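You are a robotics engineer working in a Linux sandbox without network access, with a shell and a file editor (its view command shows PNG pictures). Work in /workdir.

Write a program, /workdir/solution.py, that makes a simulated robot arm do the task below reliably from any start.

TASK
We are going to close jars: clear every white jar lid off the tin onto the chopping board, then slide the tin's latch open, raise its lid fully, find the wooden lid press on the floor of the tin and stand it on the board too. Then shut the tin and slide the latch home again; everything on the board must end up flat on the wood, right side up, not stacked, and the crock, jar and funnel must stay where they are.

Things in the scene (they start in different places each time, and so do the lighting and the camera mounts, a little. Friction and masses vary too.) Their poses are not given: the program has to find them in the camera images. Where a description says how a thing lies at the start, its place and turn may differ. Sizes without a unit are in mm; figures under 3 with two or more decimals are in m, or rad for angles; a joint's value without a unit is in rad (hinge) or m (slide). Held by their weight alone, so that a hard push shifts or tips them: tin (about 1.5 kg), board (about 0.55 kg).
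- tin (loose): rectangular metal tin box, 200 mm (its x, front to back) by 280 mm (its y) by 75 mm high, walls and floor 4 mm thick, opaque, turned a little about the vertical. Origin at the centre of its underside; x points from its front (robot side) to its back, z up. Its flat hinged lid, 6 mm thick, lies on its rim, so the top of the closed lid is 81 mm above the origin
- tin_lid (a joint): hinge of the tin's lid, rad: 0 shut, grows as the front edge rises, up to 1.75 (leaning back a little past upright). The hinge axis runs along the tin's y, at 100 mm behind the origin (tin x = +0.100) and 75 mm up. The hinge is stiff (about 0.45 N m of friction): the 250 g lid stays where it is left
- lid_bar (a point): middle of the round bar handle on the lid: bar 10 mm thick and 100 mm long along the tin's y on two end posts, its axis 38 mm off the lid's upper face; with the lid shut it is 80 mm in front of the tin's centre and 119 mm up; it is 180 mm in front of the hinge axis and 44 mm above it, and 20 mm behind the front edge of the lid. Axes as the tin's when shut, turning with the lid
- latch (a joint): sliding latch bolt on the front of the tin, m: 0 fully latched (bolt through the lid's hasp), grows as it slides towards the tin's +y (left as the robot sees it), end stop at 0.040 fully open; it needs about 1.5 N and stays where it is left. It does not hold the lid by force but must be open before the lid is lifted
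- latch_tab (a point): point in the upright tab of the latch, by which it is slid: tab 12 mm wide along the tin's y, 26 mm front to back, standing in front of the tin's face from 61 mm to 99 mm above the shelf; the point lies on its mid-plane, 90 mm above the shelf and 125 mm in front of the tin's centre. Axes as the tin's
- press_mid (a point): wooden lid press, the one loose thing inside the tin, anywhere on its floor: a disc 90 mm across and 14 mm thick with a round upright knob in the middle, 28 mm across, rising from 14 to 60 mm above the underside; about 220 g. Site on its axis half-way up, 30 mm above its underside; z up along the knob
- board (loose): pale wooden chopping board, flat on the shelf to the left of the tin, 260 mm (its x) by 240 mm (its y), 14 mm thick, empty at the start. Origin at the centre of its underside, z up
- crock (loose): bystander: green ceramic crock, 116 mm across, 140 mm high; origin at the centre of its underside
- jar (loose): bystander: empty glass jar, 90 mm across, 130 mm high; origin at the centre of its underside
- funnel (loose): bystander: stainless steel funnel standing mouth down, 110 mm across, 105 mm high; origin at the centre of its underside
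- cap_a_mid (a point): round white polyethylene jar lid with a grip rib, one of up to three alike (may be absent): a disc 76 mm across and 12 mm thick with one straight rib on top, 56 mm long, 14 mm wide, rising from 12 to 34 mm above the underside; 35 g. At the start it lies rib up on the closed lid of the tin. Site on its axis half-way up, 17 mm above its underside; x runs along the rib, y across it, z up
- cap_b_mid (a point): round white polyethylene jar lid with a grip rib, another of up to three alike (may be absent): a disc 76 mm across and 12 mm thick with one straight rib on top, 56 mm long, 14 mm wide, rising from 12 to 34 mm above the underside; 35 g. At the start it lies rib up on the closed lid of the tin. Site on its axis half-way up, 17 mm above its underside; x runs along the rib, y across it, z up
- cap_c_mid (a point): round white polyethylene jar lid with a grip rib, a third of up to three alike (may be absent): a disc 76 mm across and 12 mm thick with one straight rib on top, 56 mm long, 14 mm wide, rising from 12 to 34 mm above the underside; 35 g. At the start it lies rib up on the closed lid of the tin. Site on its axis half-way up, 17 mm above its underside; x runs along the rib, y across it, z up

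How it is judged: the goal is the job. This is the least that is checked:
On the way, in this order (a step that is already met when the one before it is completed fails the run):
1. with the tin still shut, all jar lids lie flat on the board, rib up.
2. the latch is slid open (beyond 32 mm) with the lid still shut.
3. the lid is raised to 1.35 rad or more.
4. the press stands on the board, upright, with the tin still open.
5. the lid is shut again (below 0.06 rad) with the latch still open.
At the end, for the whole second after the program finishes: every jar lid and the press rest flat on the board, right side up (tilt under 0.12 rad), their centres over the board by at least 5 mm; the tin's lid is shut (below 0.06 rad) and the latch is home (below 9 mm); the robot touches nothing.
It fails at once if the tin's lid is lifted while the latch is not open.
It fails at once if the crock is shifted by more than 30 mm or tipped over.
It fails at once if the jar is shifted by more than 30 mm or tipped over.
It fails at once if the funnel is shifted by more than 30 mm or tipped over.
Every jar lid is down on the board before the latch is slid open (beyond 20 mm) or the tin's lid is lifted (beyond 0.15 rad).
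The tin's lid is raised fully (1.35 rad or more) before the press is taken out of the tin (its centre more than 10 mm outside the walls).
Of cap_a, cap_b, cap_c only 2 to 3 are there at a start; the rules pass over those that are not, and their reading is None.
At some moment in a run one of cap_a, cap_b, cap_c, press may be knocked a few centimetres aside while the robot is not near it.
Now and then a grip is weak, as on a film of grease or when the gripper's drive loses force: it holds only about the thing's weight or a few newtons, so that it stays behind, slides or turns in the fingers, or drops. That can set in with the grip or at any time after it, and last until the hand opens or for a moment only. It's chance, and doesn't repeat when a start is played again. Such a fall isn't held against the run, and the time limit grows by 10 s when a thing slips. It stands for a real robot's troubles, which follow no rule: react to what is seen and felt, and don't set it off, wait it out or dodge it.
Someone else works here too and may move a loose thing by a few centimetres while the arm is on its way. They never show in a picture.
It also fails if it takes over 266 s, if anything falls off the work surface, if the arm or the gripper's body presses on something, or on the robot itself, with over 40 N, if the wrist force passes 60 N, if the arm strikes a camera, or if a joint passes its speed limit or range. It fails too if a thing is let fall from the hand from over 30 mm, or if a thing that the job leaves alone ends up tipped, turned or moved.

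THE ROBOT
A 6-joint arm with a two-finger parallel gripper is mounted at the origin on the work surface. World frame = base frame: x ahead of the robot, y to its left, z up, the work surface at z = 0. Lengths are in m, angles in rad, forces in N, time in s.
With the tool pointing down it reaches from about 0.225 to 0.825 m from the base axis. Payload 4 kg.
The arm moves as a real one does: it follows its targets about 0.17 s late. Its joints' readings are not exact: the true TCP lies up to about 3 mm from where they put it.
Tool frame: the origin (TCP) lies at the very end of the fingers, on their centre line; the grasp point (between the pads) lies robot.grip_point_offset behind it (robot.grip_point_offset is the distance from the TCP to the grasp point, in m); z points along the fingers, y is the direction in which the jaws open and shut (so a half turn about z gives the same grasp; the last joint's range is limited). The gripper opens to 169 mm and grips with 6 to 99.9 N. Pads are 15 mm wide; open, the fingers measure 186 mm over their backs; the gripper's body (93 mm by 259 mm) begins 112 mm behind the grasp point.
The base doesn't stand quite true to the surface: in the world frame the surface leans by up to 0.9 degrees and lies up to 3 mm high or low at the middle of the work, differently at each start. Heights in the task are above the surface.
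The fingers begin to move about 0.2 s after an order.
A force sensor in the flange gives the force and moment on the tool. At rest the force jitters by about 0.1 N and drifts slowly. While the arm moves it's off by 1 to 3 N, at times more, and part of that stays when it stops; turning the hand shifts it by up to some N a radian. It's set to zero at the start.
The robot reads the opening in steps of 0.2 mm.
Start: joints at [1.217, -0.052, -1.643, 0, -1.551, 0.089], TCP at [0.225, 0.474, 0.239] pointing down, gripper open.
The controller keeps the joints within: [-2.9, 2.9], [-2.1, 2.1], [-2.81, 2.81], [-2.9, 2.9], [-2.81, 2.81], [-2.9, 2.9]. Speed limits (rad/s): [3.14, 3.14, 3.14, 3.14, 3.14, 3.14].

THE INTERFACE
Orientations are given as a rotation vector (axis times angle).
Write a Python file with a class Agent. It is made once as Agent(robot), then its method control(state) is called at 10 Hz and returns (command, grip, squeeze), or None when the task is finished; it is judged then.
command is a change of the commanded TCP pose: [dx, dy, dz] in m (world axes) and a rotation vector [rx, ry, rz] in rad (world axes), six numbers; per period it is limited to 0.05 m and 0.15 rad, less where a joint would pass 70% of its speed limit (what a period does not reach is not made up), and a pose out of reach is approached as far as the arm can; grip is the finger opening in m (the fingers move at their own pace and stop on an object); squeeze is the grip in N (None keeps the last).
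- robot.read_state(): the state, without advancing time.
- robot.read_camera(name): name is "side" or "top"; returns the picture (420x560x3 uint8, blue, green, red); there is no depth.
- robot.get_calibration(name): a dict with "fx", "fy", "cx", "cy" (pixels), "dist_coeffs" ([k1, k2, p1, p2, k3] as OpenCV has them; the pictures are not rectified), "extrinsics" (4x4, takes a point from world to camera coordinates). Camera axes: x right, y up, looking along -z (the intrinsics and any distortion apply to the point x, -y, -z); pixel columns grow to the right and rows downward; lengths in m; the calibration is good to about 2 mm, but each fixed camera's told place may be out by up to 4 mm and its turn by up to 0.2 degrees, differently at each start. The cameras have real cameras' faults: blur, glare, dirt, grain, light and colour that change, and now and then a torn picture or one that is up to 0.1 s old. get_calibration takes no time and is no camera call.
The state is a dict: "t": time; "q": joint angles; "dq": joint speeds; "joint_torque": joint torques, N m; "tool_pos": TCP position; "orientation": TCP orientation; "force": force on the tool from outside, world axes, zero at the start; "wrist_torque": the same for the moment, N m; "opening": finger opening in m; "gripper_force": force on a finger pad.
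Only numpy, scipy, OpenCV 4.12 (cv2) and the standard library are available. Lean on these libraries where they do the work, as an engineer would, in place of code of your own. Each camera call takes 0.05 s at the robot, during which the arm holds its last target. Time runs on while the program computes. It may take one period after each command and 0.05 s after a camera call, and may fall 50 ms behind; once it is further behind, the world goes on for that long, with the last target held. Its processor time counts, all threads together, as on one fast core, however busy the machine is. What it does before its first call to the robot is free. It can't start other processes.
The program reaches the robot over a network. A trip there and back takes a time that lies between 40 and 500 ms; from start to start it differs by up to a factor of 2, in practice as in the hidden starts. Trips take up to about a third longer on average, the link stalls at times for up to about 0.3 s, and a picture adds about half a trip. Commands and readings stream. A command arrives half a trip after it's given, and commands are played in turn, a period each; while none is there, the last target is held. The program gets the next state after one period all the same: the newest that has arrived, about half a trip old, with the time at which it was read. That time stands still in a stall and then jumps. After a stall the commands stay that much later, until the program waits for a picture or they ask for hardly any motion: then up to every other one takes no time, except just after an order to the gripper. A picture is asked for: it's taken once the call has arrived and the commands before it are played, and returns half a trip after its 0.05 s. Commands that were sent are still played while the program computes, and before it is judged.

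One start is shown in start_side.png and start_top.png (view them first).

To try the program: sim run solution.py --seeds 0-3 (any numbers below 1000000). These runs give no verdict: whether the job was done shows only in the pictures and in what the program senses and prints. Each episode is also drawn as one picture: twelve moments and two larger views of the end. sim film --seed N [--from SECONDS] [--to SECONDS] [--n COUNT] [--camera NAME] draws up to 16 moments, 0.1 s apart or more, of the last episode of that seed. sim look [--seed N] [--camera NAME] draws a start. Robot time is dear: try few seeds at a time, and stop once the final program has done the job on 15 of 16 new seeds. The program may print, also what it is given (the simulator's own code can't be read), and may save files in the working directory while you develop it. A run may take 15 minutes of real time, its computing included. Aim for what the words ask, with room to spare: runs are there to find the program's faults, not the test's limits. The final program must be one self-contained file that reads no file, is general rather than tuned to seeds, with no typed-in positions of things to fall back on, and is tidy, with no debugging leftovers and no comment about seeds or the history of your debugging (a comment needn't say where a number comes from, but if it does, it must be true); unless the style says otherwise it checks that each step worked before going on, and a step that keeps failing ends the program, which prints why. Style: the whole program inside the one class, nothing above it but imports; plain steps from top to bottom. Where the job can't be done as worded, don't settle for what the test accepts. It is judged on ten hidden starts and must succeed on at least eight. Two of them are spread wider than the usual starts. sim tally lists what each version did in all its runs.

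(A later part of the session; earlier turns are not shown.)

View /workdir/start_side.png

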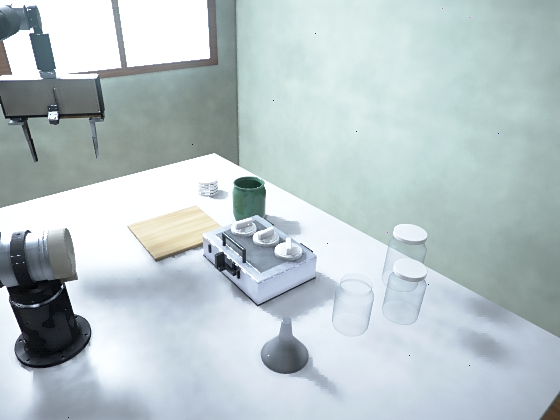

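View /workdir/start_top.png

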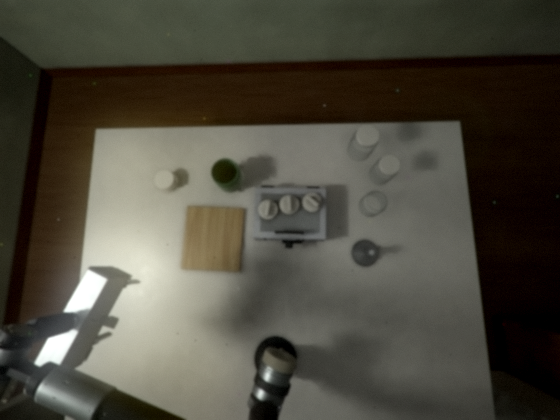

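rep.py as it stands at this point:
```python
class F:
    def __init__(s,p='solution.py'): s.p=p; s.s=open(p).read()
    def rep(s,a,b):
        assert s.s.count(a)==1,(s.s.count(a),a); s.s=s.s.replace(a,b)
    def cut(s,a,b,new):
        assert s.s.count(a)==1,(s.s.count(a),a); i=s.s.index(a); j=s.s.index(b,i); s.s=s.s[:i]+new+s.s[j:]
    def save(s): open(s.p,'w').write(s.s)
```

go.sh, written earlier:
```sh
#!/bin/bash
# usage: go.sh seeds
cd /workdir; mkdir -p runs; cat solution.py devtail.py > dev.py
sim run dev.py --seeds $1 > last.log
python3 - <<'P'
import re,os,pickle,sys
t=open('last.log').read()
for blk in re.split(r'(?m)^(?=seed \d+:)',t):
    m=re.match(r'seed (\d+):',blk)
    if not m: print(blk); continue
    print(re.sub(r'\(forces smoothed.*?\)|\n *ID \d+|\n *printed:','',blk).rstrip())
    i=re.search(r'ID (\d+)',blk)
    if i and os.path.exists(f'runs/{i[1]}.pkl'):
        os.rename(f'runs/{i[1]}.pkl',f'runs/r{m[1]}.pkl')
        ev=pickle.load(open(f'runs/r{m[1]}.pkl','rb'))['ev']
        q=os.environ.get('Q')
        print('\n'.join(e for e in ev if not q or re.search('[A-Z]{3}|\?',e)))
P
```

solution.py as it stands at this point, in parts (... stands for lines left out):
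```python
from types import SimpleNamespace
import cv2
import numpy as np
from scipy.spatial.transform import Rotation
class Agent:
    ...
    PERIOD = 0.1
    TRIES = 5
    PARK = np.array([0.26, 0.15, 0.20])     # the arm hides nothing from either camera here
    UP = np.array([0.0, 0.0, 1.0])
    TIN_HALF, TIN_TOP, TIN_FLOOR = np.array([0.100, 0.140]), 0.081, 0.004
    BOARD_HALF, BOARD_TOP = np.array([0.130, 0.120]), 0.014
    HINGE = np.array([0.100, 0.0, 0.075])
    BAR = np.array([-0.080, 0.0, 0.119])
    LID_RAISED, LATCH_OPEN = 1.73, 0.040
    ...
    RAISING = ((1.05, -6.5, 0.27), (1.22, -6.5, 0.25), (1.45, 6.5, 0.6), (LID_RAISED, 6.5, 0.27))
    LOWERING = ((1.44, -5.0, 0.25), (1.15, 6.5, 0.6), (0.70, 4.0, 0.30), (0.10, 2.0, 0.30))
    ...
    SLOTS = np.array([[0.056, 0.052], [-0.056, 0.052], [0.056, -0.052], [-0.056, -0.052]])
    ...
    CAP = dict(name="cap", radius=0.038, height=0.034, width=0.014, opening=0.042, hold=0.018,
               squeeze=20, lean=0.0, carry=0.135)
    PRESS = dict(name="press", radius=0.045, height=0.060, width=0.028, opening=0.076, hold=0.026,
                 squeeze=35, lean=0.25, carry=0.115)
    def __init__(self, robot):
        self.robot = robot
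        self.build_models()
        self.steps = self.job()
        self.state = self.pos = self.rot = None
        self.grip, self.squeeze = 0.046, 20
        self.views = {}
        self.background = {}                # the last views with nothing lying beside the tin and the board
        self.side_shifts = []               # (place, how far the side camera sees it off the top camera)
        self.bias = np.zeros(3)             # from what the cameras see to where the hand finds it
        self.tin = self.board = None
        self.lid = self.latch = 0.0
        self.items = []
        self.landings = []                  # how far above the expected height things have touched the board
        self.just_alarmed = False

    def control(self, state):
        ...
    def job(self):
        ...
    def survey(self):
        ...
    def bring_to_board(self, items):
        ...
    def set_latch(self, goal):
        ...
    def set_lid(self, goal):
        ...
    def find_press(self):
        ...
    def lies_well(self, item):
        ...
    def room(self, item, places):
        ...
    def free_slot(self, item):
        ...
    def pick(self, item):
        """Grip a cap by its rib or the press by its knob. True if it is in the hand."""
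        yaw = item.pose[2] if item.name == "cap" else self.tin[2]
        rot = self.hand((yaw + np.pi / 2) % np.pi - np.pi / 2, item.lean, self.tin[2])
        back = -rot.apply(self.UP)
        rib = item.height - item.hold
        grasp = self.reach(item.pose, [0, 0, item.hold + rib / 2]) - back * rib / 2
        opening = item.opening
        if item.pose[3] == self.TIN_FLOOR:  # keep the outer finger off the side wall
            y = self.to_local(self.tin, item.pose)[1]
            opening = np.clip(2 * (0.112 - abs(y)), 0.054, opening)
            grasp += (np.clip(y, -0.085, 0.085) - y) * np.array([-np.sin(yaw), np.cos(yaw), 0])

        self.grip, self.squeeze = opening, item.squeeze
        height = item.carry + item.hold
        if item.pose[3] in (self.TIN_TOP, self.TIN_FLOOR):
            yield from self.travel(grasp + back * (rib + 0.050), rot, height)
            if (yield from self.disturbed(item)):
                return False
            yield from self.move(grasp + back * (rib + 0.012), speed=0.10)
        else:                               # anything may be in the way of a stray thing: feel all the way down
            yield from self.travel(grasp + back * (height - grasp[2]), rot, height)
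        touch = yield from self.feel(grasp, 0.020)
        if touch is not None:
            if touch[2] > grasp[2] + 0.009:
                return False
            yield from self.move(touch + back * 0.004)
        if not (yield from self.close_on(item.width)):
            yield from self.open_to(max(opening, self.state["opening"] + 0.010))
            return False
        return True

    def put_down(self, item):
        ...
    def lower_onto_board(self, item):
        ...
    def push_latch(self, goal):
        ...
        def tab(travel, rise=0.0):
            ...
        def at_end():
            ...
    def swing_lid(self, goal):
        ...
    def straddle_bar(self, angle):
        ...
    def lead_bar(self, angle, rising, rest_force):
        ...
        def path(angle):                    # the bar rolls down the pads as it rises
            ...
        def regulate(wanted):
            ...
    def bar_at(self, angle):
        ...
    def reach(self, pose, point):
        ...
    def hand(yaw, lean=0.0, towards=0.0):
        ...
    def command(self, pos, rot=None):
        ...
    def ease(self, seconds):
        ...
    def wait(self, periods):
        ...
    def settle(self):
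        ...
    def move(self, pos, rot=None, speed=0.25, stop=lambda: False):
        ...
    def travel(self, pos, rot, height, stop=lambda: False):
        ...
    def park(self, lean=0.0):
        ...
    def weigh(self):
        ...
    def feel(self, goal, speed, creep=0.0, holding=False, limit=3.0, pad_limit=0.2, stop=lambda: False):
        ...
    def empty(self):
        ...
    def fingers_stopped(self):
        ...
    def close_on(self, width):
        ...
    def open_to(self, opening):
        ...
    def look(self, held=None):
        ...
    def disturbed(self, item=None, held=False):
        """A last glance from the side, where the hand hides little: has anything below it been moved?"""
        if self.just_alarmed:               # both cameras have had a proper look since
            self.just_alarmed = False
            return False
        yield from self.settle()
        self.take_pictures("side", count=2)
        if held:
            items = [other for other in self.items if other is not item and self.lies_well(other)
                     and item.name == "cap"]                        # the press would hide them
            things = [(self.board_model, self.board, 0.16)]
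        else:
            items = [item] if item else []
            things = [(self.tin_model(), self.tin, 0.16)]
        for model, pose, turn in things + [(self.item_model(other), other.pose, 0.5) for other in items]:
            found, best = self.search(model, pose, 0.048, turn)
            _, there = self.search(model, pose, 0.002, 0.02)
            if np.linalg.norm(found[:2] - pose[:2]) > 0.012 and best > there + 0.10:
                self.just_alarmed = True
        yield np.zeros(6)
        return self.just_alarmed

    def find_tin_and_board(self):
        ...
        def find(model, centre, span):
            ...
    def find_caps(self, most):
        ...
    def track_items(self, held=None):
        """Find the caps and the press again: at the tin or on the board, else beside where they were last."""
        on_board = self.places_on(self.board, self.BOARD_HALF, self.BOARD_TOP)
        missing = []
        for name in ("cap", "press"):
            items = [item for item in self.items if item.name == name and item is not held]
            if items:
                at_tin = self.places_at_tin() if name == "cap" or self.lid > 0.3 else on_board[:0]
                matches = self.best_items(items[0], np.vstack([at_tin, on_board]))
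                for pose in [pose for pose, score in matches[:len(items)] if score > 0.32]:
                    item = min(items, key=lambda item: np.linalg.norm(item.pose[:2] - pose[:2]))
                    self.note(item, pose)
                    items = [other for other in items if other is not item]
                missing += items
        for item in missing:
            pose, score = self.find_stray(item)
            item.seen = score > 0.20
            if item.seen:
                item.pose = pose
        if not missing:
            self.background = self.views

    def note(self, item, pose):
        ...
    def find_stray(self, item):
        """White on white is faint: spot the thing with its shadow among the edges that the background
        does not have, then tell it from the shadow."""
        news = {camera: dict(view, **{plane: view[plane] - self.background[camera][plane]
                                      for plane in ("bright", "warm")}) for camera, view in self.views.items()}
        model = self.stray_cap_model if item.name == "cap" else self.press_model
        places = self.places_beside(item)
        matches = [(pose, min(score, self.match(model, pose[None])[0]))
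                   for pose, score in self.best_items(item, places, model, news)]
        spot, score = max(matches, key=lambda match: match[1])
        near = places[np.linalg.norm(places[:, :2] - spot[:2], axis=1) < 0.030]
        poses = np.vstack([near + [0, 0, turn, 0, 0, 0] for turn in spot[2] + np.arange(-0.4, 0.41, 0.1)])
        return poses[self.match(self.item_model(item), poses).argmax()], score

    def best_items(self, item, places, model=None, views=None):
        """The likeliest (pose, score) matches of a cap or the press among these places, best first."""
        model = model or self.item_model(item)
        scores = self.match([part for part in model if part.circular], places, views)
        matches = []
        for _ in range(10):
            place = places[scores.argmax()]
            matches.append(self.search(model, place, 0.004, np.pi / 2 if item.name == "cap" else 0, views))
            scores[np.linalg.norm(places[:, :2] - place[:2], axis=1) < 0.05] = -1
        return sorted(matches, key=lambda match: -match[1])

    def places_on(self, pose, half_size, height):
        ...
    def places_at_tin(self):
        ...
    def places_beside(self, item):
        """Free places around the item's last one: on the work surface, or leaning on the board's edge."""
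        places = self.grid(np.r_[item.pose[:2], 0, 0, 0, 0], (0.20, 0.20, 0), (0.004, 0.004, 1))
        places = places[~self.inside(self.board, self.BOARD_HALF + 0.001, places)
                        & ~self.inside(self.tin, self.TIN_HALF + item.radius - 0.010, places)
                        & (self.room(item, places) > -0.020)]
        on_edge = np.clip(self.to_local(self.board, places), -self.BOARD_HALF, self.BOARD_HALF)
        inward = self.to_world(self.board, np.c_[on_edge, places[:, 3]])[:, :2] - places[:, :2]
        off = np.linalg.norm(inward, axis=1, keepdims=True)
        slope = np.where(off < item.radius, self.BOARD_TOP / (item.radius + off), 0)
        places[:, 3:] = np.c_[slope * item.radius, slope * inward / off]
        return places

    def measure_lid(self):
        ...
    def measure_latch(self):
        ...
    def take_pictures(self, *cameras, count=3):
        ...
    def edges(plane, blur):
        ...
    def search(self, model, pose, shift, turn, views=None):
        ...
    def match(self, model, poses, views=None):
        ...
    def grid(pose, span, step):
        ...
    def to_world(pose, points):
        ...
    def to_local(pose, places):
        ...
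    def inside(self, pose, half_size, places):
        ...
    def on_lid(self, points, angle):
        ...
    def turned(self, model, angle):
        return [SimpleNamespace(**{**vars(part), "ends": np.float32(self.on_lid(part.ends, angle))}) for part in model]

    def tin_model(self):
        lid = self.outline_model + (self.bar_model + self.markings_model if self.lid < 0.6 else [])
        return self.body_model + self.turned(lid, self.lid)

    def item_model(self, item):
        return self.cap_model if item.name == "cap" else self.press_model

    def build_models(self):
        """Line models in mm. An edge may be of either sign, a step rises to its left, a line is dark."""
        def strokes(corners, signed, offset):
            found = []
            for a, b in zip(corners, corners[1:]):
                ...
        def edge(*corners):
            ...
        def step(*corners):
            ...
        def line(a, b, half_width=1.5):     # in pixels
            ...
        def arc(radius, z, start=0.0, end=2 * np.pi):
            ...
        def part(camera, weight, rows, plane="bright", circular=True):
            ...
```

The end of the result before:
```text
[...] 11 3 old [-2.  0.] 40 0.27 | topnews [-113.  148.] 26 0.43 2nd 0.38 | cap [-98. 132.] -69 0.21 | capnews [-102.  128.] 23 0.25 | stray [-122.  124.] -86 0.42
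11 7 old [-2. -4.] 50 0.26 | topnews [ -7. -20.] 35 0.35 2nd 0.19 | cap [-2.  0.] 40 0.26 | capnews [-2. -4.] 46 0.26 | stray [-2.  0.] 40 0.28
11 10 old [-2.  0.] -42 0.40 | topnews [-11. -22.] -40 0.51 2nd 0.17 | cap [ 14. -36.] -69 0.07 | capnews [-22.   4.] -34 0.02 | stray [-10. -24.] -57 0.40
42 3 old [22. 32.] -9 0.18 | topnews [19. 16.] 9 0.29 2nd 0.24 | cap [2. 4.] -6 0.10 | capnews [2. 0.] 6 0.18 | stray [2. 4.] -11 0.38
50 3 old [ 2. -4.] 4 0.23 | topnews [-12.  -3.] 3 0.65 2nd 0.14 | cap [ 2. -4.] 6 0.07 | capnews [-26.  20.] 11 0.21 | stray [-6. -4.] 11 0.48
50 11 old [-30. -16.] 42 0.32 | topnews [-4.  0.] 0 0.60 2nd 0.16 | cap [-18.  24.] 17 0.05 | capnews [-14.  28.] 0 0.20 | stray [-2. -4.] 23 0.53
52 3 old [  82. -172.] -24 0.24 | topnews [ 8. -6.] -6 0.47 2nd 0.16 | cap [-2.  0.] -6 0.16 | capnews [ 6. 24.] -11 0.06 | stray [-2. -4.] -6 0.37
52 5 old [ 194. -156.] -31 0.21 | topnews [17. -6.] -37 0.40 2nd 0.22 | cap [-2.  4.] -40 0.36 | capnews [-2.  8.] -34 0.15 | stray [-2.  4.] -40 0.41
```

```bash
cd /workdir && cat > /tmp/e5.py <<'EOF'
import sys; sys.path.insert(0,'/workdir')
from rep import F
f=F()
f.cut('''        """White on white is faint''','''    def best_items''','''        """The best (pose, score) beside the tin and the board. The tin hides some places from the side."""
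        places = self.places_beside(item)
        to_camera = np.linalg.inv(self.robot.get_calibration("side")["extrinsics"])[:3, 3] - places[:, [0, 1, 3]]
        hidden = np.any([self.inside(self.tin, self.TIN_HALF + 0.020, places[:, :2] + to_camera[:, :2] * u)
                         for u in (0.030 / to_camera[:, 2:], 0.060 / to_camera[:, 2:])], axis=0)
        found = [self.spot(item, places[~hidden], self.views, self.item_model(item))]
        if hidden.any():
            pose, score = self.spot(item, places[hidden], dict(top=self.views["top"]), self.item_model(item, True))
            found.append((pose, score - 0.05))                      # one camera is fooled more easily than two
        return max(found, key=lambda match: match[1])

    def spot(self, item, places, views, final_model):
        """White on white is faint: spot the thing with its shadow among the edges that the background
        does not have, then tell it from the shadow."""
        news = {camera: dict(view, **{plane: view[plane] - self.background[camera][plane]
                                      for plane in ("bright", "warm")}) for camera, view in views.items()}
        model = self.item_model(item, stray=True)
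        matches = [(pose, min(score, self.match(model, pose[None], views)[0]))
                   for pose, score in self.best_items(item, places, model, news)]
        spot, score = max(matches, key=lambda match: match[1])
        near = places[np.linalg.norm(places[:, :2] - spot[:2], axis=1) < 0.030]
        poses = np.vstack([near + [0, 0, turn, 0, 0, 0] for turn in spot[2] + np.arange(-0.4, 0.41, 0.1)])
        return poses[self.match(final_model, poses, views).argmax()], score

''')
f.rep('''    def item_model(self, item):
        return self.cap_model if item.name == "cap" else self.press_model
''','''    def item_model(self, item, stray=False):
        if item.name == "press":
            return self.press_model
        return self.stray_cap_model if stray else self.cap_model
''')
f.rep('''        yaw = item.pose[2] if item.name == "cap" else self.tin[2]
        rot = self.hand((yaw + np.pi / 2) % np.pi - np.pi / 2, item.lean, self.tin[2])
        back = -rot.apply(self.UP)
''','''        yaw = (item.pose[2] + np.pi / 2) % np.pi - np.pi / 2 if item.name == "cap" else self.tin[2]
        rot = self.hand(yaw, item.lean, self.tin[2])
        back, across = -rot.apply(self.UP), np.array([-np.sin(yaw), np.cos(yaw), 0])
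''')
f.rep('''            grasp += (np.clip(y, -0.085, 0.085) - y) * np.array([-np.sin(yaw), np.cos(yaw), 0])
''','''            grasp += across * (np.clip(y, -0.085, 0.085) - y)
        grasp += across * (0, 0.009, -0.009)[self.blocked_picks % 3]    # after a finger has landed on something
''')
f.rep('''            if touch[2] > grasp[2] + 0.009:
                return False
            yield from self.move(touch + back * 0.004)
''','''            if touch[2] > grasp[2] + 0.009:
                self.blocked_picks += 1
                return False
            yield from self.move(touch + back * 0.004)
        self.blocked_picks = 0
''')
f.rep('''        self.just_alarmed = False

    def control''','''        self.blocked_picks = 0
        self.just_alarmed = False

    def control''')
f.save()
EOF
python3 /tmp/e5.py; awk 'length>120' solution.py; cat > t11.py <<'EOF'
from t10 import *
import time
for seed,k,a,it,tr in cases:
    t=time.process_time(); p,sc=a.find_stray(it); print(seed,k,((p[:2]-tr)*1e3).round(),'%.0f %.2f z%.0f'%(np.degrees(p[2]),sc,p[3]*1e3),'%.2fs'%(time.process_time()-t))
EOF
python3 t11.py
```

```text
26 [Errno 2] No such file or directory: 'runs/r26.pkl'
1 6 [ 2. -4.] 27 0.28 z13 0.16s
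5 3 [2. 4.] 15 0.34 z0 0.16s
5 6 [2. 0.] -31 0.48 z8 0.16s
5 9 [2. 0.] 26 0.28 z0 0.16s
5 12 [-6.  0.] 13 0.33 z9 0.15s
8 3 [ 2. -4.] -24 0.47 z8 0.16s
8 6 [ 2. -4.] -36 0.46 z9 0.15s
8 11 [2. 4.] 54 0.38 z0 0.16s
8 15 [2. 8.] -55 0.32 z11 0.15s
11 3 [-2.  0.] 40 0.27 z0 0.17s
11 7 [-2. -4.] 50 0.26 z9 0.12s
11 10 [-2.  0.] -42 0.40 z0 0.14s
42 3 [2. 4.] -9 0.24 z0 0.16s
50 3 [-6. -4.] 9 0.32 z8 0.15s
50 11 [-2. -4.] 23 0.39 z7 0.14s
52 3 [-2. -4.] -6 0.31 z0 0.16s
52 5 [-2.  4.] -43 0.28 z7 0.16s
```

```bash
cd /workdir && X=gaptail.py ./go.sh 42,50
```

```text

seed 42: ran (67.64 s, 7.69 s of it while the program computed)
  peaks : {'wrist_N': 7.9, 'joint_speed': 0.49}; upsets: ['cap_b knocked at 45.7 s']
    Stopped: a cap could not be found.
2.0 survey 0 tin (592 -158 3 0) board (480 212 3 0) lid 0.00 latch 4 c(604 -83 90 81) c(592 -205 63 81)
10.4   grip 13.8 20.0N 
10.4 ODD at [612.  33.] [ 0.121 -0.186]
19.2   touch put from goal [ 1.7 -0.3 10.4] op 13.8
25.2 look 3 tin (592 -158 3 0) board (480 212 3 0) lid 0.01 latch 2 c(616 35 8 0) c(592 -205 63 81)
35.5   grip 14.7 18.6N 
35.5 ODD at [534.  30.] [ 0.045 -0.185]
43.3   touch put from goal [-0.7  0.3  7.7] op 14.7
49.1 look 5 tin (592 -158 3 0) board (480 212 2 0) lid 0.01 latch 3 c(534 80 8 0)? c(592 -205 63 81)
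51.3 look 6 tin (592 -158 3 0) board (480 212 3 0) lid 0.01 latch 2 c(534 80 8 0)? c(592 -205 64 81)
53.5 look 7 tin (592 -158 3 0) board (480 212 3 0) lid 0.01 latch 2 c(534 80 8 0)? c(592 -205 63 81)
55.6 look 8 tin (592 -158 3 0) board (480 212 2 0) lid 0.00 latch 3 c(534 80 8 0)? c(592 -205 63 81)
57.8 look 9 tin (592 -158 3 0) board (480 212 3 0) lid 0.01 latch 3 c(534 80 8 0)? c(592 -205 63 81)
60.0 look 10 tin (592 -158 3 0) board (480 212 3 0) lid 0.01 latch 4 c(534 80 8 0)? c(592 -205 63 81)
62.1 look 11 tin (592 -158 3 0) board (480 212 3 0) lid 0.01 latch 3 c(534 80 8 0)? c(592 -205 63 81)
64.2 look 12 tin (592 -158 3 0) board (480 212 3 0) lid 0.00 latch 3 c(534 80 8 0)? c(592 -205 63 81)
66.3 look 13 tin (592 -158 3 0) board (480 212 3 0) lid 0.01 latch 3 c(534 80 8 0)? c(592 -205 63 81)
seed 50: ran (132.8 s, 7.55 s of it while the program computed)
  peaks : {'wrist_N': 29.69, 'joint_speed': 0.26}
    Stopped: a cap could not be put on the board.
seed 42 drawn, picture: /workdir/pics/film_83_42.png
seed 50 drawn, picture: /workdir/pics/film_83_50.png
2 run
2.0 survey 0 tin (554 -26 6 0) board (450 308 1 0) lid 0.00 latch -1 c(568 2 -59 81) c(588 -106 27 81)
10.8   grip 13.8 19.8N 
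10.8 ODD at [564. 167.] [ 0.112 -0.143]
18.7   touch put from goal [ 2.1 -1.1 13.8] op 13.8
25.1 look 3 tin (554 -25 6 0) board (450 308 1 0) lid 0.00 latch -0 c(556 145 9 0) c(588 -106 27 81)
31.4   touch pick from goal [-0.3 -0.  61.3] op 42.0
31.4 PICK FAILED
36.8 look 4 tin (554 -25 6 0) board (450 308 1 0) lid 0.00 latch -0 c(556 145 9 0) c(588 -106 26 81)
43.8   touch pick from goal [-0.6 -0.2 42.7] op 42.0
43.8 PICK FAILED
49.0 look 5 tin (554 -26 6 0) board (450 308 1 0) lid 0.00 latch -1 c(556 145 9 0) c(588 -106 26 81)
55.2   touch pick from goal [-0.5  0.1 61.3] op 42.0
55.2 PICK FAILED
60.4 look 6 tin (554 -25 6 0) board (450 308 1 0) lid 0.00 latch -0 c(556 145 9 0) c(589 -106 26 81)
66.6   touch pick from goal [-0.4  0.1 61.4] op 42.0
66.6 PICK FAILED
71.9 look 7 tin (554 -25 6 0) board (450 308 1 0) lid 0.00 latch 1 c(556 145 9 0) c(588 -106 25 81)
79.3   touch pick from goal [-0.4  0.1 37.6] op 42.0
79.3 PICK FAILED
84.6 look 8 tin (554 -25 6 0) board (450 308 1 0) lid 0.00 latch -0 c(556 145 8 0) c(588 -106 25 81)
91.1   touch pick from goal [-0.8  0.1 61.3] op 42.0
91.1 PICK FAILED
96.3 look 9 tin (554 -26 5 0) board (450 308 1 0) lid 0.00 latch -0 c(556 145 9 0) c(588 -106 26 81)
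102.5   touch pick from goal [-0.2 -0.2 61.4] op 42.0
102.5 PICK FAILED
107.6 look 10 tin (554 -26 5 0) board (450 309 1 0) lid 0.00 latch -0 c(556 145 9 0) c(588 -106 26 81)
114.9   touch pick from goal [-1.1 -0.2 38.4] op 42.0
114.9 PICK FAILED
120.1 look 11 tin (554 -26 5 0) board (450 308 1 0) lid 0.00 latch 1 c(556 145 8 0) c(588 -106 26 81)
126.3   touch pick from goal [-1.1  0.1 61.3] op 42.0
126.3 PICK FAILED
131.4 look 12 tin (554 -26 5 0) board (450 308 1 0) lid 0.00 latch 1 c(556 145 7 0) c(588 -106 26 81)
```

```bash
cd /workdir && python3 t10.py | grep -E '^(42|50|52)'; cat > t12.py <<'EOF'
from t10 import *
tiles=[]
for seed,k,a,it,tr in cases:
    if seed not in('42','50','52'): continue
    d=pickle.load(open(f'runs/r{seed}.pkl','rb')); a0,_=shot(seed,0,d=d)
    p=np.r_[tr,0,.004,0,0]
    A=crop(a,'top',p,h=24,z=6,model=a.cap_model[:1]); B=crop(a0,'top',p,h=24,z=6)
    now,bg=(np.median(x.robot.f['top'],0) for x in(a,a0)); D=np.log(now+12).mean(2)-np.log(bg+12).mean(2); D-=np.median(D)
    o=proj(a.robot.cal['top'],np.r_[p[:2],.024]).astype(int)-24; C=cv2.resize(np.clip(128+D[o[1]:o[1]+48,o[0]:o[0]+48]*400,0,255).astype(np.uint8),None,fx=6,fy=6,interpolation=cv2.INTER_CUBIC)
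    tiles.append(cv2.vconcat([A,B,cv2.merge([C]*3)]))
cv2.imwrite('/tmp/a.png',cv2.hconcat(tiles))
EOF
python3 t12.py
```

View /tmp/a.png

```text
42 3 old [2. 4.] -9 0.24 | topnews [19. 16.] 9 0.29 2nd 0.24 | cap [2. 4.] -6 0.10 | capnews [2. 0.] 6 0.18 | stray [2. 4.] -11 0.38
42 5 old [38. -4.] -33 0.18 | topnews [55.  4.] -56 0.33 2nd 0.21 | cap [34. 24.] -92 0.22 | capnews [38. -4.] -34 0.20 | stray [38. -4.] -34 0.42
50 3 old [-6. -4.] 9 0.38 | topnews [-7. -1.] 4 0.65 2nd 0.16 | cap [-2. -8.] 17 0.08 | capnews [-26.  20.] 11 0.18 | stray [-6. -4.] 11 0.48
52 3 old [-2. -4.] -6 0.31 | topnews [ 8. -6.] -6 0.47 2nd 0.16 | cap [-2.  0.] -6 0.16 | capnews [ 6. 24.] -11 0.06 | stray [-2. -4.] -6 0.37
52 5 old [-2.  4.] -43 0.28 | topnews [17. -6.] -37 0.40 2nd 0.22 | cap [-2.  4.] -40 0.36 | capnews [-2.  8.] -34 0.15 | stray [-2.  4.] -40 0.41
26 [Errno 2] No such file or directory: 'runs/r26.pkl'
```

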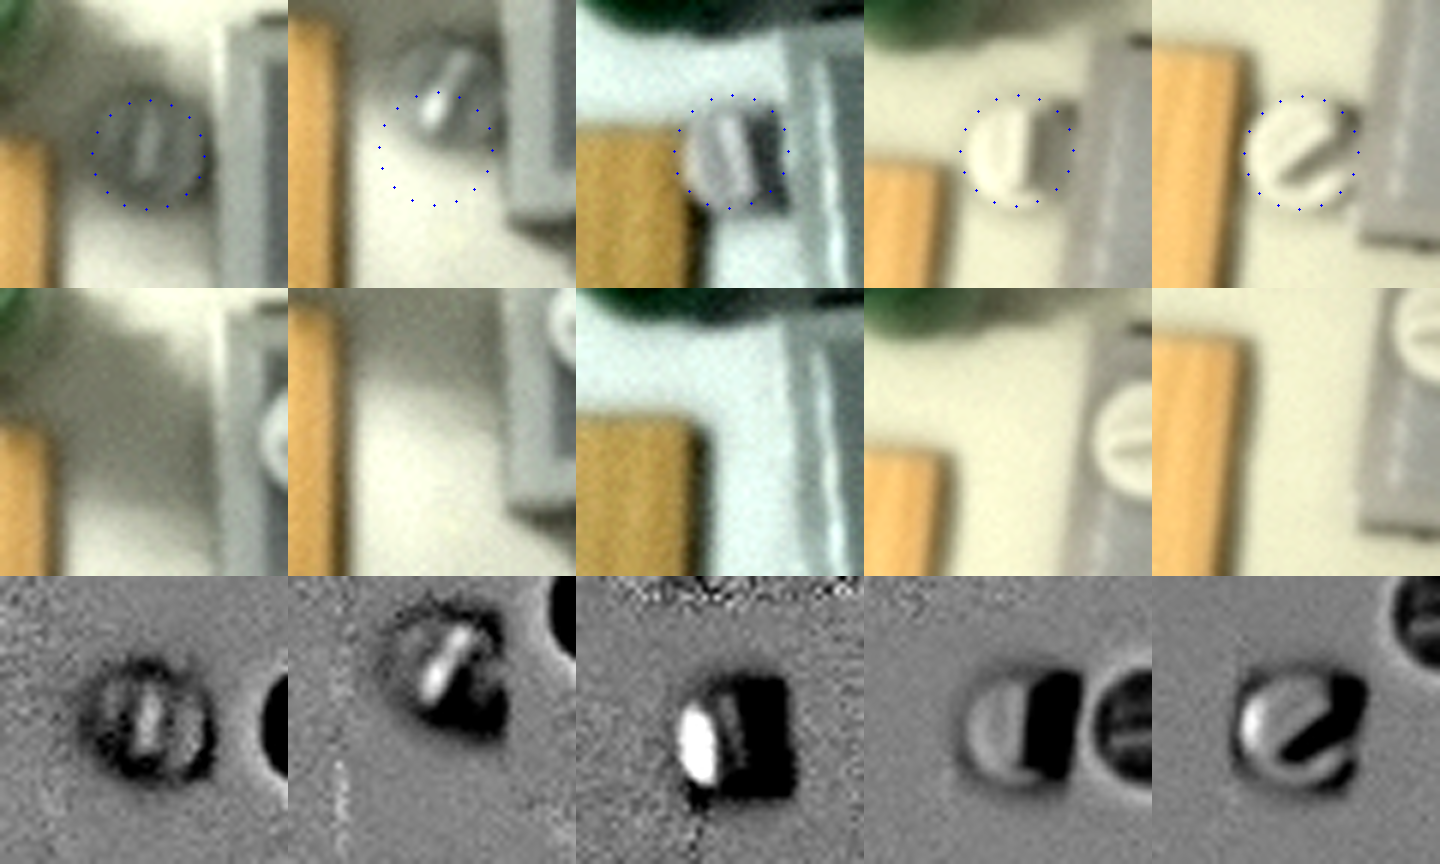

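```bash
cd /workdir && python3 - <<'EOF'
from rep import F
f=F()
f.rep("self.TIN_HALF + item.radius - 0.010","self.TIN_HALF + item.radius + 0.004")
f.rep("item.seen = score > 0.20","item.seen = score > 0.15")
f.save()
EOF
python3 t11.py | tail -6; X=gaptail.py ./go.sh 50
```

```text
11 10 [-2.  0.] -42 0.40 z0 0.15s
42 3 [2. 4.] -9 0.24 z0 0.17s
42 5 [38. -4.] -33 0.18 z0 0.16s
50 3 [-6. -4.] 9 0.38 z8 0.15s
52 3 [-2. -4.] -6 0.31 z0 0.16s
52 5 [-2.  4.] -43 0.28 z7 0.15s

seed 50: ran (87.06 s, 3.29 s of it while the program computed)
  peaks : {'wrist_N': 7.55, 'joint_speed': 0.3}
    Done.
seed 50 drawn, picture: /workdir/pics/film_84_50.png
1 run
2.0 survey 0 tin (554 -26 6 0) board (450 308 1 0) lid 0.00 latch -1 c(568 2 -59 81) c(588 -106 27 81)
11.0   grip 13.8 19.8N 
11.0 ODD at [564. 167.] [ 0.112 -0.143]
18.8   touch put from goal [ 2.1 -1.1 13.8] op 13.8
25.3 look 3 tin (554 -25 6 0) board (450 309 1 0) lid 0.00 latch 1 c(560 161 9 8) c(588 -106 26 81)
33.6   touch pick from goal [-0.4  0.1 13.2] op 42.0
33.6 PICK FAILED
39.2 look 4 tin (554 -25 6 0) board (450 309 1 0) lid 0.00 latch -0 c(560 161 6 8) c(588 -106 26 81)
48.9   grip 16.2 17.8N 
48.9 ODD at [484. 159.] [ 0.032 -0.151]
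57.0   touch put from goal [-0.5 -0.1  6.5] op 15.8
63.1 look 6 tin (554 -26 6 0) board (450 308 1 0) lid 0.00 latch 1 c(480 157 22 8) c(588 -106 27 81)
72.6   grip 14.2 19.5N 
79.3   touch put from goal [-0.5  0.3 17.8] op 14.0
85.6 look 8 tin (554 -26 6 0) board (450 308 1 0) lid 0.00 latch -1 c(513 359 4 14) c(588 -106 26 81)
```

```bash
cd /workdir && sed -n 1,345p solution.py; python3 -m pyflakes solution.py 2>&1 | head
```

```text
from types import SimpleNamespace

import cv2
import numpy as np
from scipy.spatial.transform import Rotation


class Agent:
    """Clears the jar lids (caps) off the tin, takes the press out of it and shuts it again.

    The job is a generator that yields one command per period. Every step looks, acts and looks
    again until the pictures show it done. Things are found by matching line models of them to both
    cameras. A pose is (x, y, yaw, z, slope along x, slope along y) of a thing's underside, with z
    counted from the work surface.
    """

    PERIOD = 0.1
    TRIES = 5
    PARK = np.array([0.26, 0.15, 0.20])     # the arm hides nothing from either camera here
    UP = np.array([0.0, 0.0, 1.0])

    TIN_HALF, TIN_TOP, TIN_FLOOR = np.array([0.100, 0.140]), 0.081, 0.004
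    BOARD_HALF, BOARD_TOP = np.array([0.130, 0.120]), 0.014
    HINGE = np.array([0.100, 0.0, 0.075])
    BAR = np.array([-0.080, 0.0, 0.119])
    LID_RAISED, LATCH_OPEN = 1.73, 0.040
    # The legs of a swing of the lid: angle at the end, downward force on the bar, speed. The leg over the hinge
    # is brisk, so that the tin's inertia helps to hold it back.
    RAISING = ((1.05, -6.5, 0.27), (1.22, -6.5, 0.25), (1.45, 6.5, 0.6), (LID_RAISED, 6.5, 0.27))
    LOWERING = ((1.44, -5.0, 0.25), (1.15, 6.5, 0.6), (0.70, 4.0, 0.30), (0.10, 2.0, 0.30))
    # Places on the board in the order of use: those far from the tin first, the last for the press.
    SLOTS = np.array([[0.056, 0.052], [-0.056, 0.052], [0.056, -0.052], [-0.056, -0.052]])

    # width: of the rib or knob; hold: fingertips above the underside; lean: forward tilt of the hand,
    # which keeps its body off the raised lid; carry: underside above the surface on the way.
    CAP = dict(name="cap", radius=0.038, height=0.034, width=0.014, opening=0.042, hold=0.018,
               squeeze=20, lean=0.0, carry=0.135)
    PRESS = dict(name="press", radius=0.045, height=0.060, width=0.028, opening=0.076, hold=0.026,
                 squeeze=35, lean=0.25, carry=0.115)

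    def __init__(self, robot):
        self.robot = robot
        self.build_models()
        self.steps = self.job()
        self.state = self.pos = self.rot = None
        self.grip, self.squeeze = 0.046, 20
        self.views = {}
        self.background = {}                # the last views with nothing lying beside the tin and the board
        self.side_shifts = []               # (place, how far the side camera sees it off the top camera)
        self.bias = np.zeros(3)             # from what the cameras see to where the hand finds it
        self.tin = self.board = None
        self.lid = self.latch = 0.0
        self.items = []
        self.landings = []                  # how far above the expected height things have touched the board
        self.blocked_picks = 0
        self.just_alarmed = False

    def control(self, state):
        self.state = state
        try:
            return next(self.steps), self.grip, self.squeeze
        except StopIteration:
            print("Done.")
        except RuntimeError as reason:
            print(f"Stopped: {reason}.")
        return None

    # ------------------------------------------------------------------ the job

    def job(self):
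        yield from self.survey()
        yield from self.bring_to_board(self.items)
        if len(self.items) < 3:
            self.items += self.find_caps(1)
            yield from self.bring_to_board(self.items)
        yield from self.set_latch(self.LATCH_OPEN)
        yield from self.set_lid(self.LID_RAISED)
        press = yield from self.find_press()
        yield from self.bring_to_board([press])
        yield from self.set_lid(0.0)
        yield from self.set_latch(0.0)
        yield from self.bring_to_board(self.items)

    def survey(self):
        """Find the tin, the board and the caps."""
        yield from self.park()
        for _ in range(self.TRIES):
            self.take_pictures("top", "side")
            if self.find_tin_and_board():
                self.items = self.find_caps(3)
                if len(self.items) >= 2:
                    self.background = self.views
                    return
            yield from self.wait(5)
        raise RuntimeError("the tin, the board and at least two jar lids could not be made out")

    def bring_to_board(self, items):
        """Move these things until each is seen lying well on the board."""
        for _ in range(self.TRIES + 2 * len(items)):
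            todo = [item for item in items if not self.lies_well(item)]
            if not todo:
                return
            item = max(todo, key=lambda item: item.pose[1])
            if item.seen and (yield from self.pick(item)):
                yield from self.put_down(item)
            yield from self.look()
        if not all(self.lies_well(item) for item in items):
            raise RuntimeError(f"a {item.name} could not be {'put on the board' if item.seen else 'found'}")

    def set_latch(self, goal):
        """Slide the latch until it is seen at this end; having felt the end stop, a rougher sight will do."""
        for _ in range(self.TRIES):
            felt = yield from self.push_latch(goal)
            yield from self.look()
            short = goal - self.latch if goal else self.latch
            if short < (0.009 if felt else 0.004):
                return
        raise RuntimeError(f"the latch stays at {self.latch * 1000:.0f} mm, not {goal * 1000:.0f} mm")

    def set_lid(self, goal):
        """Swing the lid until it is seen at this angle; having felt it land, a rougher sight will do."""
        for _ in range(self.TRIES):
            if goal and self.lid < 0.15 and self.latch < self.LATCH_OPEN - 0.010:
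                yield from self.set_latch(self.LATCH_OPEN)
            landed = yield from self.swing_lid(goal)
            yield from self.look()
            if self.lid > goal - 0.12 if goal else self.lid < (0.075 if landed else 0.025):
                return
        raise RuntimeError(f"the lid stays at {self.lid:.2f} rad, not {goal:.2f} rad")

    def find_press(self):
        press = SimpleNamespace(**self.PRESS)
        for _ in range(self.TRIES):
            pose, score = self.best_items(press, self.places_at_tin())[0]
            if score > 0.30:
                self.note(press, pose)
                self.items.append(press)
                return press
            yield from self.look()
        raise RuntimeError("the press could not be made out in the tin")

    def lies_well(self, item):
        """Seen on the board, well in from its edges, and not on or under another thing."""
        return (item.seen and self.inside(self.board, self.BOARD_HALF - 0.020, item.pose)
                and self.room(item, item.pose) > -0.004)

    def room(self, item, places):
        """The gap to the nearest other thing if the item stood at these places."""
        gaps = [np.linalg.norm(places[..., :2] - other.pose[:2], axis=-1) - item.radius - other.radius
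                for other in self.items if other is not item]
        return np.min(gaps, axis=0)

    def free_slot(self, item):
        """The item's slot on the board, or the nearest place with room if that is taken."""
        placed = sum(self.lies_well(other) for other in self.items if other is not item)
        slot = self.SLOTS[-1 if item.name == "press" else min(placed, 2)]
        offsets = self.grid(np.zeros(6), (0.096, 0.088, 0), (0.004, 0.004, 1))[:, :3]
        places = self.to_world(self.board, offsets)
        crowding = np.interp(self.room(item, places), [-0.100, 0.008, 0.020], [3.0, 0.030, 0])
        overhang = np.maximum(abs(offsets[:, :2]) + item.radius - self.BOARD_HALF, 0).sum(axis=1)
        x, y = self.to_local(self.tin, places).T
        by_raised_lid = (self.lid > 0.3) & (x > 0.055) & (y < 0.29)     # no room there for the gripper's body
        cost = np.linalg.norm(offsets[:, :2] - slot, axis=1) + crowding + 4 * overhang + 5 * by_raised_lid
        return np.r_[places[cost.argmin(), :2], self.board[2], self.BOARD_TOP, 0, 0]

    # ------------------------------------------------------------------ handling

    def pick(self, item):
        """Grip a cap by its rib or the press by its knob. True if it is in the hand."""
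        yaw = (item.pose[2] + np.pi / 2) % np.pi - np.pi / 2 if item.name == "cap" else self.tin[2]
        rot = self.hand(yaw, item.lean, self.tin[2])
        back, across = -rot.apply(self.UP), np.array([-np.sin(yaw), np.cos(yaw), 0])
        rib = item.height - item.hold
        grasp = self.reach(item.pose, [0, 0, item.hold + rib / 2]) - back * rib / 2
        opening = item.opening
        if item.pose[3] == self.TIN_FLOOR:  # keep the outer finger off the side wall
            y = self.to_local(self.tin, item.pose)[1]
            opening = np.clip(2 * (0.112 - abs(y)), 0.054, opening)
            grasp += across * (np.clip(y, -0.085, 0.085) - y)
        grasp += across * (0, 0.009, -0.009)[self.blocked_picks % 3]    # after a finger has landed on something

        self.grip, self.squeeze = opening, item.squeeze
        height = item.carry + item.hold
        if item.pose[3] in (self.TIN_TOP, self.TIN_FLOOR):
            yield from self.travel(grasp + back * (rib + 0.050), rot, height)
            if (yield from self.disturbed(item)):
                return False
            yield from self.move(grasp + back * (rib + 0.012), speed=0.10)
        else:                               # anything may be in the way of a stray thing: feel all the way down
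            yield from self.travel(grasp + back * (height - grasp[2]), rot, height)
        touch = yield from self.feel(grasp, 0.020)
        if touch is not None:
            if touch[2] > grasp[2] + 0.009:
                self.blocked_picks += 1
                return False
            yield from self.move(touch + back * 0.004)
        self.blocked_picks = 0
        if not (yield from self.close_on(item.width)):
            yield from self.open_to(max(opening, self.state["opening"] + 0.010))
            return False
        return True

    def put_down(self, item):
        while not (yield from self.lower_onto_board(item)):
            yield from self.look(held=item)
        item.pose[:2] = (self.state["tool_pos"] - self.bias)[:2]
        yield from self.open_to(item.opening)

    def lower_onto_board(self, item):
        """Carry the held thing over and lower it until it touches. False if something has got in the way."""
        rest = self.reach(self.free_slot(item), [0, 0, item.hold])
        rot = self.hand(self.board[2], item.lean, self.board[2])
        yield from self.travel(rest + self.UP * 0.045, rot, item.carry + item.hold, stop=self.empty)
        if self.empty():
            return True
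        if (yield from self.disturbed(item, held=True)):
            return False
        yield from self.feel(rest - self.UP * 0.012, 0.020, creep=0.020, holding=True, stop=self.empty)
        if self.empty():
            return True
        self.landings.append(self.pos[2] - rest[2])
        return self.landings[-1] < max(self.landings[:-1], default=np.inf) + 0.008

    def push_latch(self, goal):
        """Straddle the tab and push it with one finger to its end stop. True if that was felt."""
        way = 1 if goal else -1
        gap = 0.016

        def tab(travel, rise=0.0):
            return self.reach(self.tin, [-0.127, travel, 0.084 + rise])

        self.grip, self.squeeze = 0.012 + 2 * gap, 20
        yield from self.travel(tab(self.latch, 0.060), self.hand(self.tin[2]), 0.160)
        if (yield from self.disturbed()):
            return False
        yield from self.move(tab(self.latch, 0.027), speed=0.10)
        if (yield from self.feel(tab(self.latch), 0.020)) is not None:
            return False

        # The tin slides under little more than the latch needs, so the end stop shows
        # only as a small rise of the pad's force over what the sliding took.
        places, forces = [], []

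        def at_end():
            if self.state["gripper_force"] < 0.2:
                return False
            places.append(self.state["tool_pos"])
            forces.append(self.state["gripper_force"])
            slid = np.linalg.norm(places[-1] - places[0])
            return slid > self.LATCH_OPEN or (slid > 0.006 and forces[-1] > 1.3 * np.median(forces) + 0.05)

        end = tab(goal + way * (gap + 0.010))
        touch = yield from self.feel(end, 0.016, creep=0.020, limit=8.0, pad_limit=5.0, stop=at_end)
        yield from self.move(self.pos + (tab(0) - tab(way * gap)), speed=0.05)
        return touch is not None and np.linalg.norm(touch - end) < 0.020

    def swing_lid(self, goal):
        """Grip the bar lightly, so that it can turn between the pads, and lead it along its arc.
        True if the lid was felt to land on the rim."""
        start = 0.0 if goal and self.lid < 0.12 else self.lid
        landed = False
        if (yield from self.straddle_bar(start)):
            rest_force = yield from self.weigh()
            if (yield from self.close_on(0.010)):
                arrived = yield from self.lead_bar(start, goal > start, rest_force)
                if arrived and not goal:
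                    beyond = self.pos + self.bar_at(-0.14) - self.bar_at(min(start, self.LOWERING[-1][0]))
                    touch = yield from self.feel(beyond, 0.015, creep=0.033, holding=True, limit=4.0, stop=self.empty)
                    landed = touch is not None and not self.empty()
            yield from self.settle()
            yield from self.open_to(0.027)
        yield from self.move(self.pos - self.rot.apply(self.UP) * 0.085, speed=0.12)
        return landed

    def straddle_bar(self, angle):
        rot = self.hand(self.tin[2] + np.pi / 2, 0.12, self.tin[2])     # the lean eases the reach
        down, ahead = rot.apply(self.UP), rot.apply([0.0, 1.0, 0.0])
        self.grip, self.squeeze = (0.027 if angle else 0.040), 6
        if np.linalg.norm(self.bar_at(self.LID_RAISED)[:2]) > 0.87:     # the stretched elbow could flip over
            raise RuntimeError("the tin is too far away to swing its lid")
        hover = self.bar_at(angle) - down * 0.060
        yield from self.travel(hover, rot, hover[2])
        if (yield from self.disturbed()):
            return False
        yield from self.move(self.bar_at(angle) - down * 0.030, speed=0.10)
        grasp = self.bar_at(angle) + down * 0.020
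        if (yield from self.feel(grasp, 0.022)) is not None:
            return False
        if not angle:                       # touch the bar first, so that gripping it does not drag the tin
            touch = yield from self.feel(grasp + ahead * 0.027, 0.012, creep=0.022)
            if touch is not None:
                self.bias[:2] += ((touch - grasp) @ ahead - (self.state["opening"] - 0.010) / 2) * ahead[:2]
            yield from self.move(self.bar_at(angle) + down * 0.020, speed=0.05)
        return True

    def lead_bar(self, angle, rising, rest_force):
        """A level push on the bar would slide the tin rather than turn the stiff hinge. So pull the bar
        upwards until it is nearly over the hinge and bear down on it from there, and look between the
        legs whether the tin has slid all the same, leaving the lid behind. True if the way was gone."""
        def path(angle):                    # the bar rolls down the pads as it rises
            return self.bar_at(angle) + self.UP * rising * np.interp(angle, [0, 0.1, 1.05], [0, 0.002, 0.006])

        def regulate(wanted):
            force = (self.state["force"] - rest_force)[2]
            miss = force - np.clip(force, wanted - 1.5, wanted + 1.5)
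            return self.UP * np.clip(0.002 * miss, -0.008, 0.008) * self.PERIOD

        legs = self.RAISING if rising else self.LOWERING
        for end, wanted, speed in legs:
            if (end <= angle) if rising else (end >= angle):
                continue
            for _ in range(20 if angle > 0.45 else 0):
                if self.empty() or not regulate(wanted).any():
                    break
                yield self.command(self.pos + regulate(wanted))
            offset = self.pos - path(angle)
            for now in angle + (end - angle) * self.ease(abs(end - angle) / speed):
                if self.empty() or np.linalg.norm(self.state["force"] - rest_force) > 20:
                    yield self.command(self.state["tool_pos"])
                    return False
                if now > 0.45:
                    offset += regulate(wanted)
                yield self.command(path(now) + offset)
            if end != legs[-1][0]:
                self.take_pictures("side", count=2)
                before, (self.tin, _) = self.tin, self.search(self.body_model, self.tin, 0.072, 0.08)
                slid = self.to_local(before, self.tin)[0]
                if abs(slid) > 0.028:
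                    return False
                angle = end - slid / (self.on_lid(self.BAR, end) - self.HINGE)[2]
                yield np.zeros(6)
        return True

    def bar_at(self, angle):
        return self.reach(self.tin, self.on_lid(self.BAR, angle))

    # ------------------------------------------------------------------ moving

    def reach(self, pose, point):
        """Where the hand has to go for a point of a thing."""
        return self.to_world(pose, np.array(point)) + self.bias

    @staticmethod
    def hand(yaw, lean=0.0, towards=0.0):
        """Pointing down with the jaws across yaw, then tilted to point a little towards a heading."""
```

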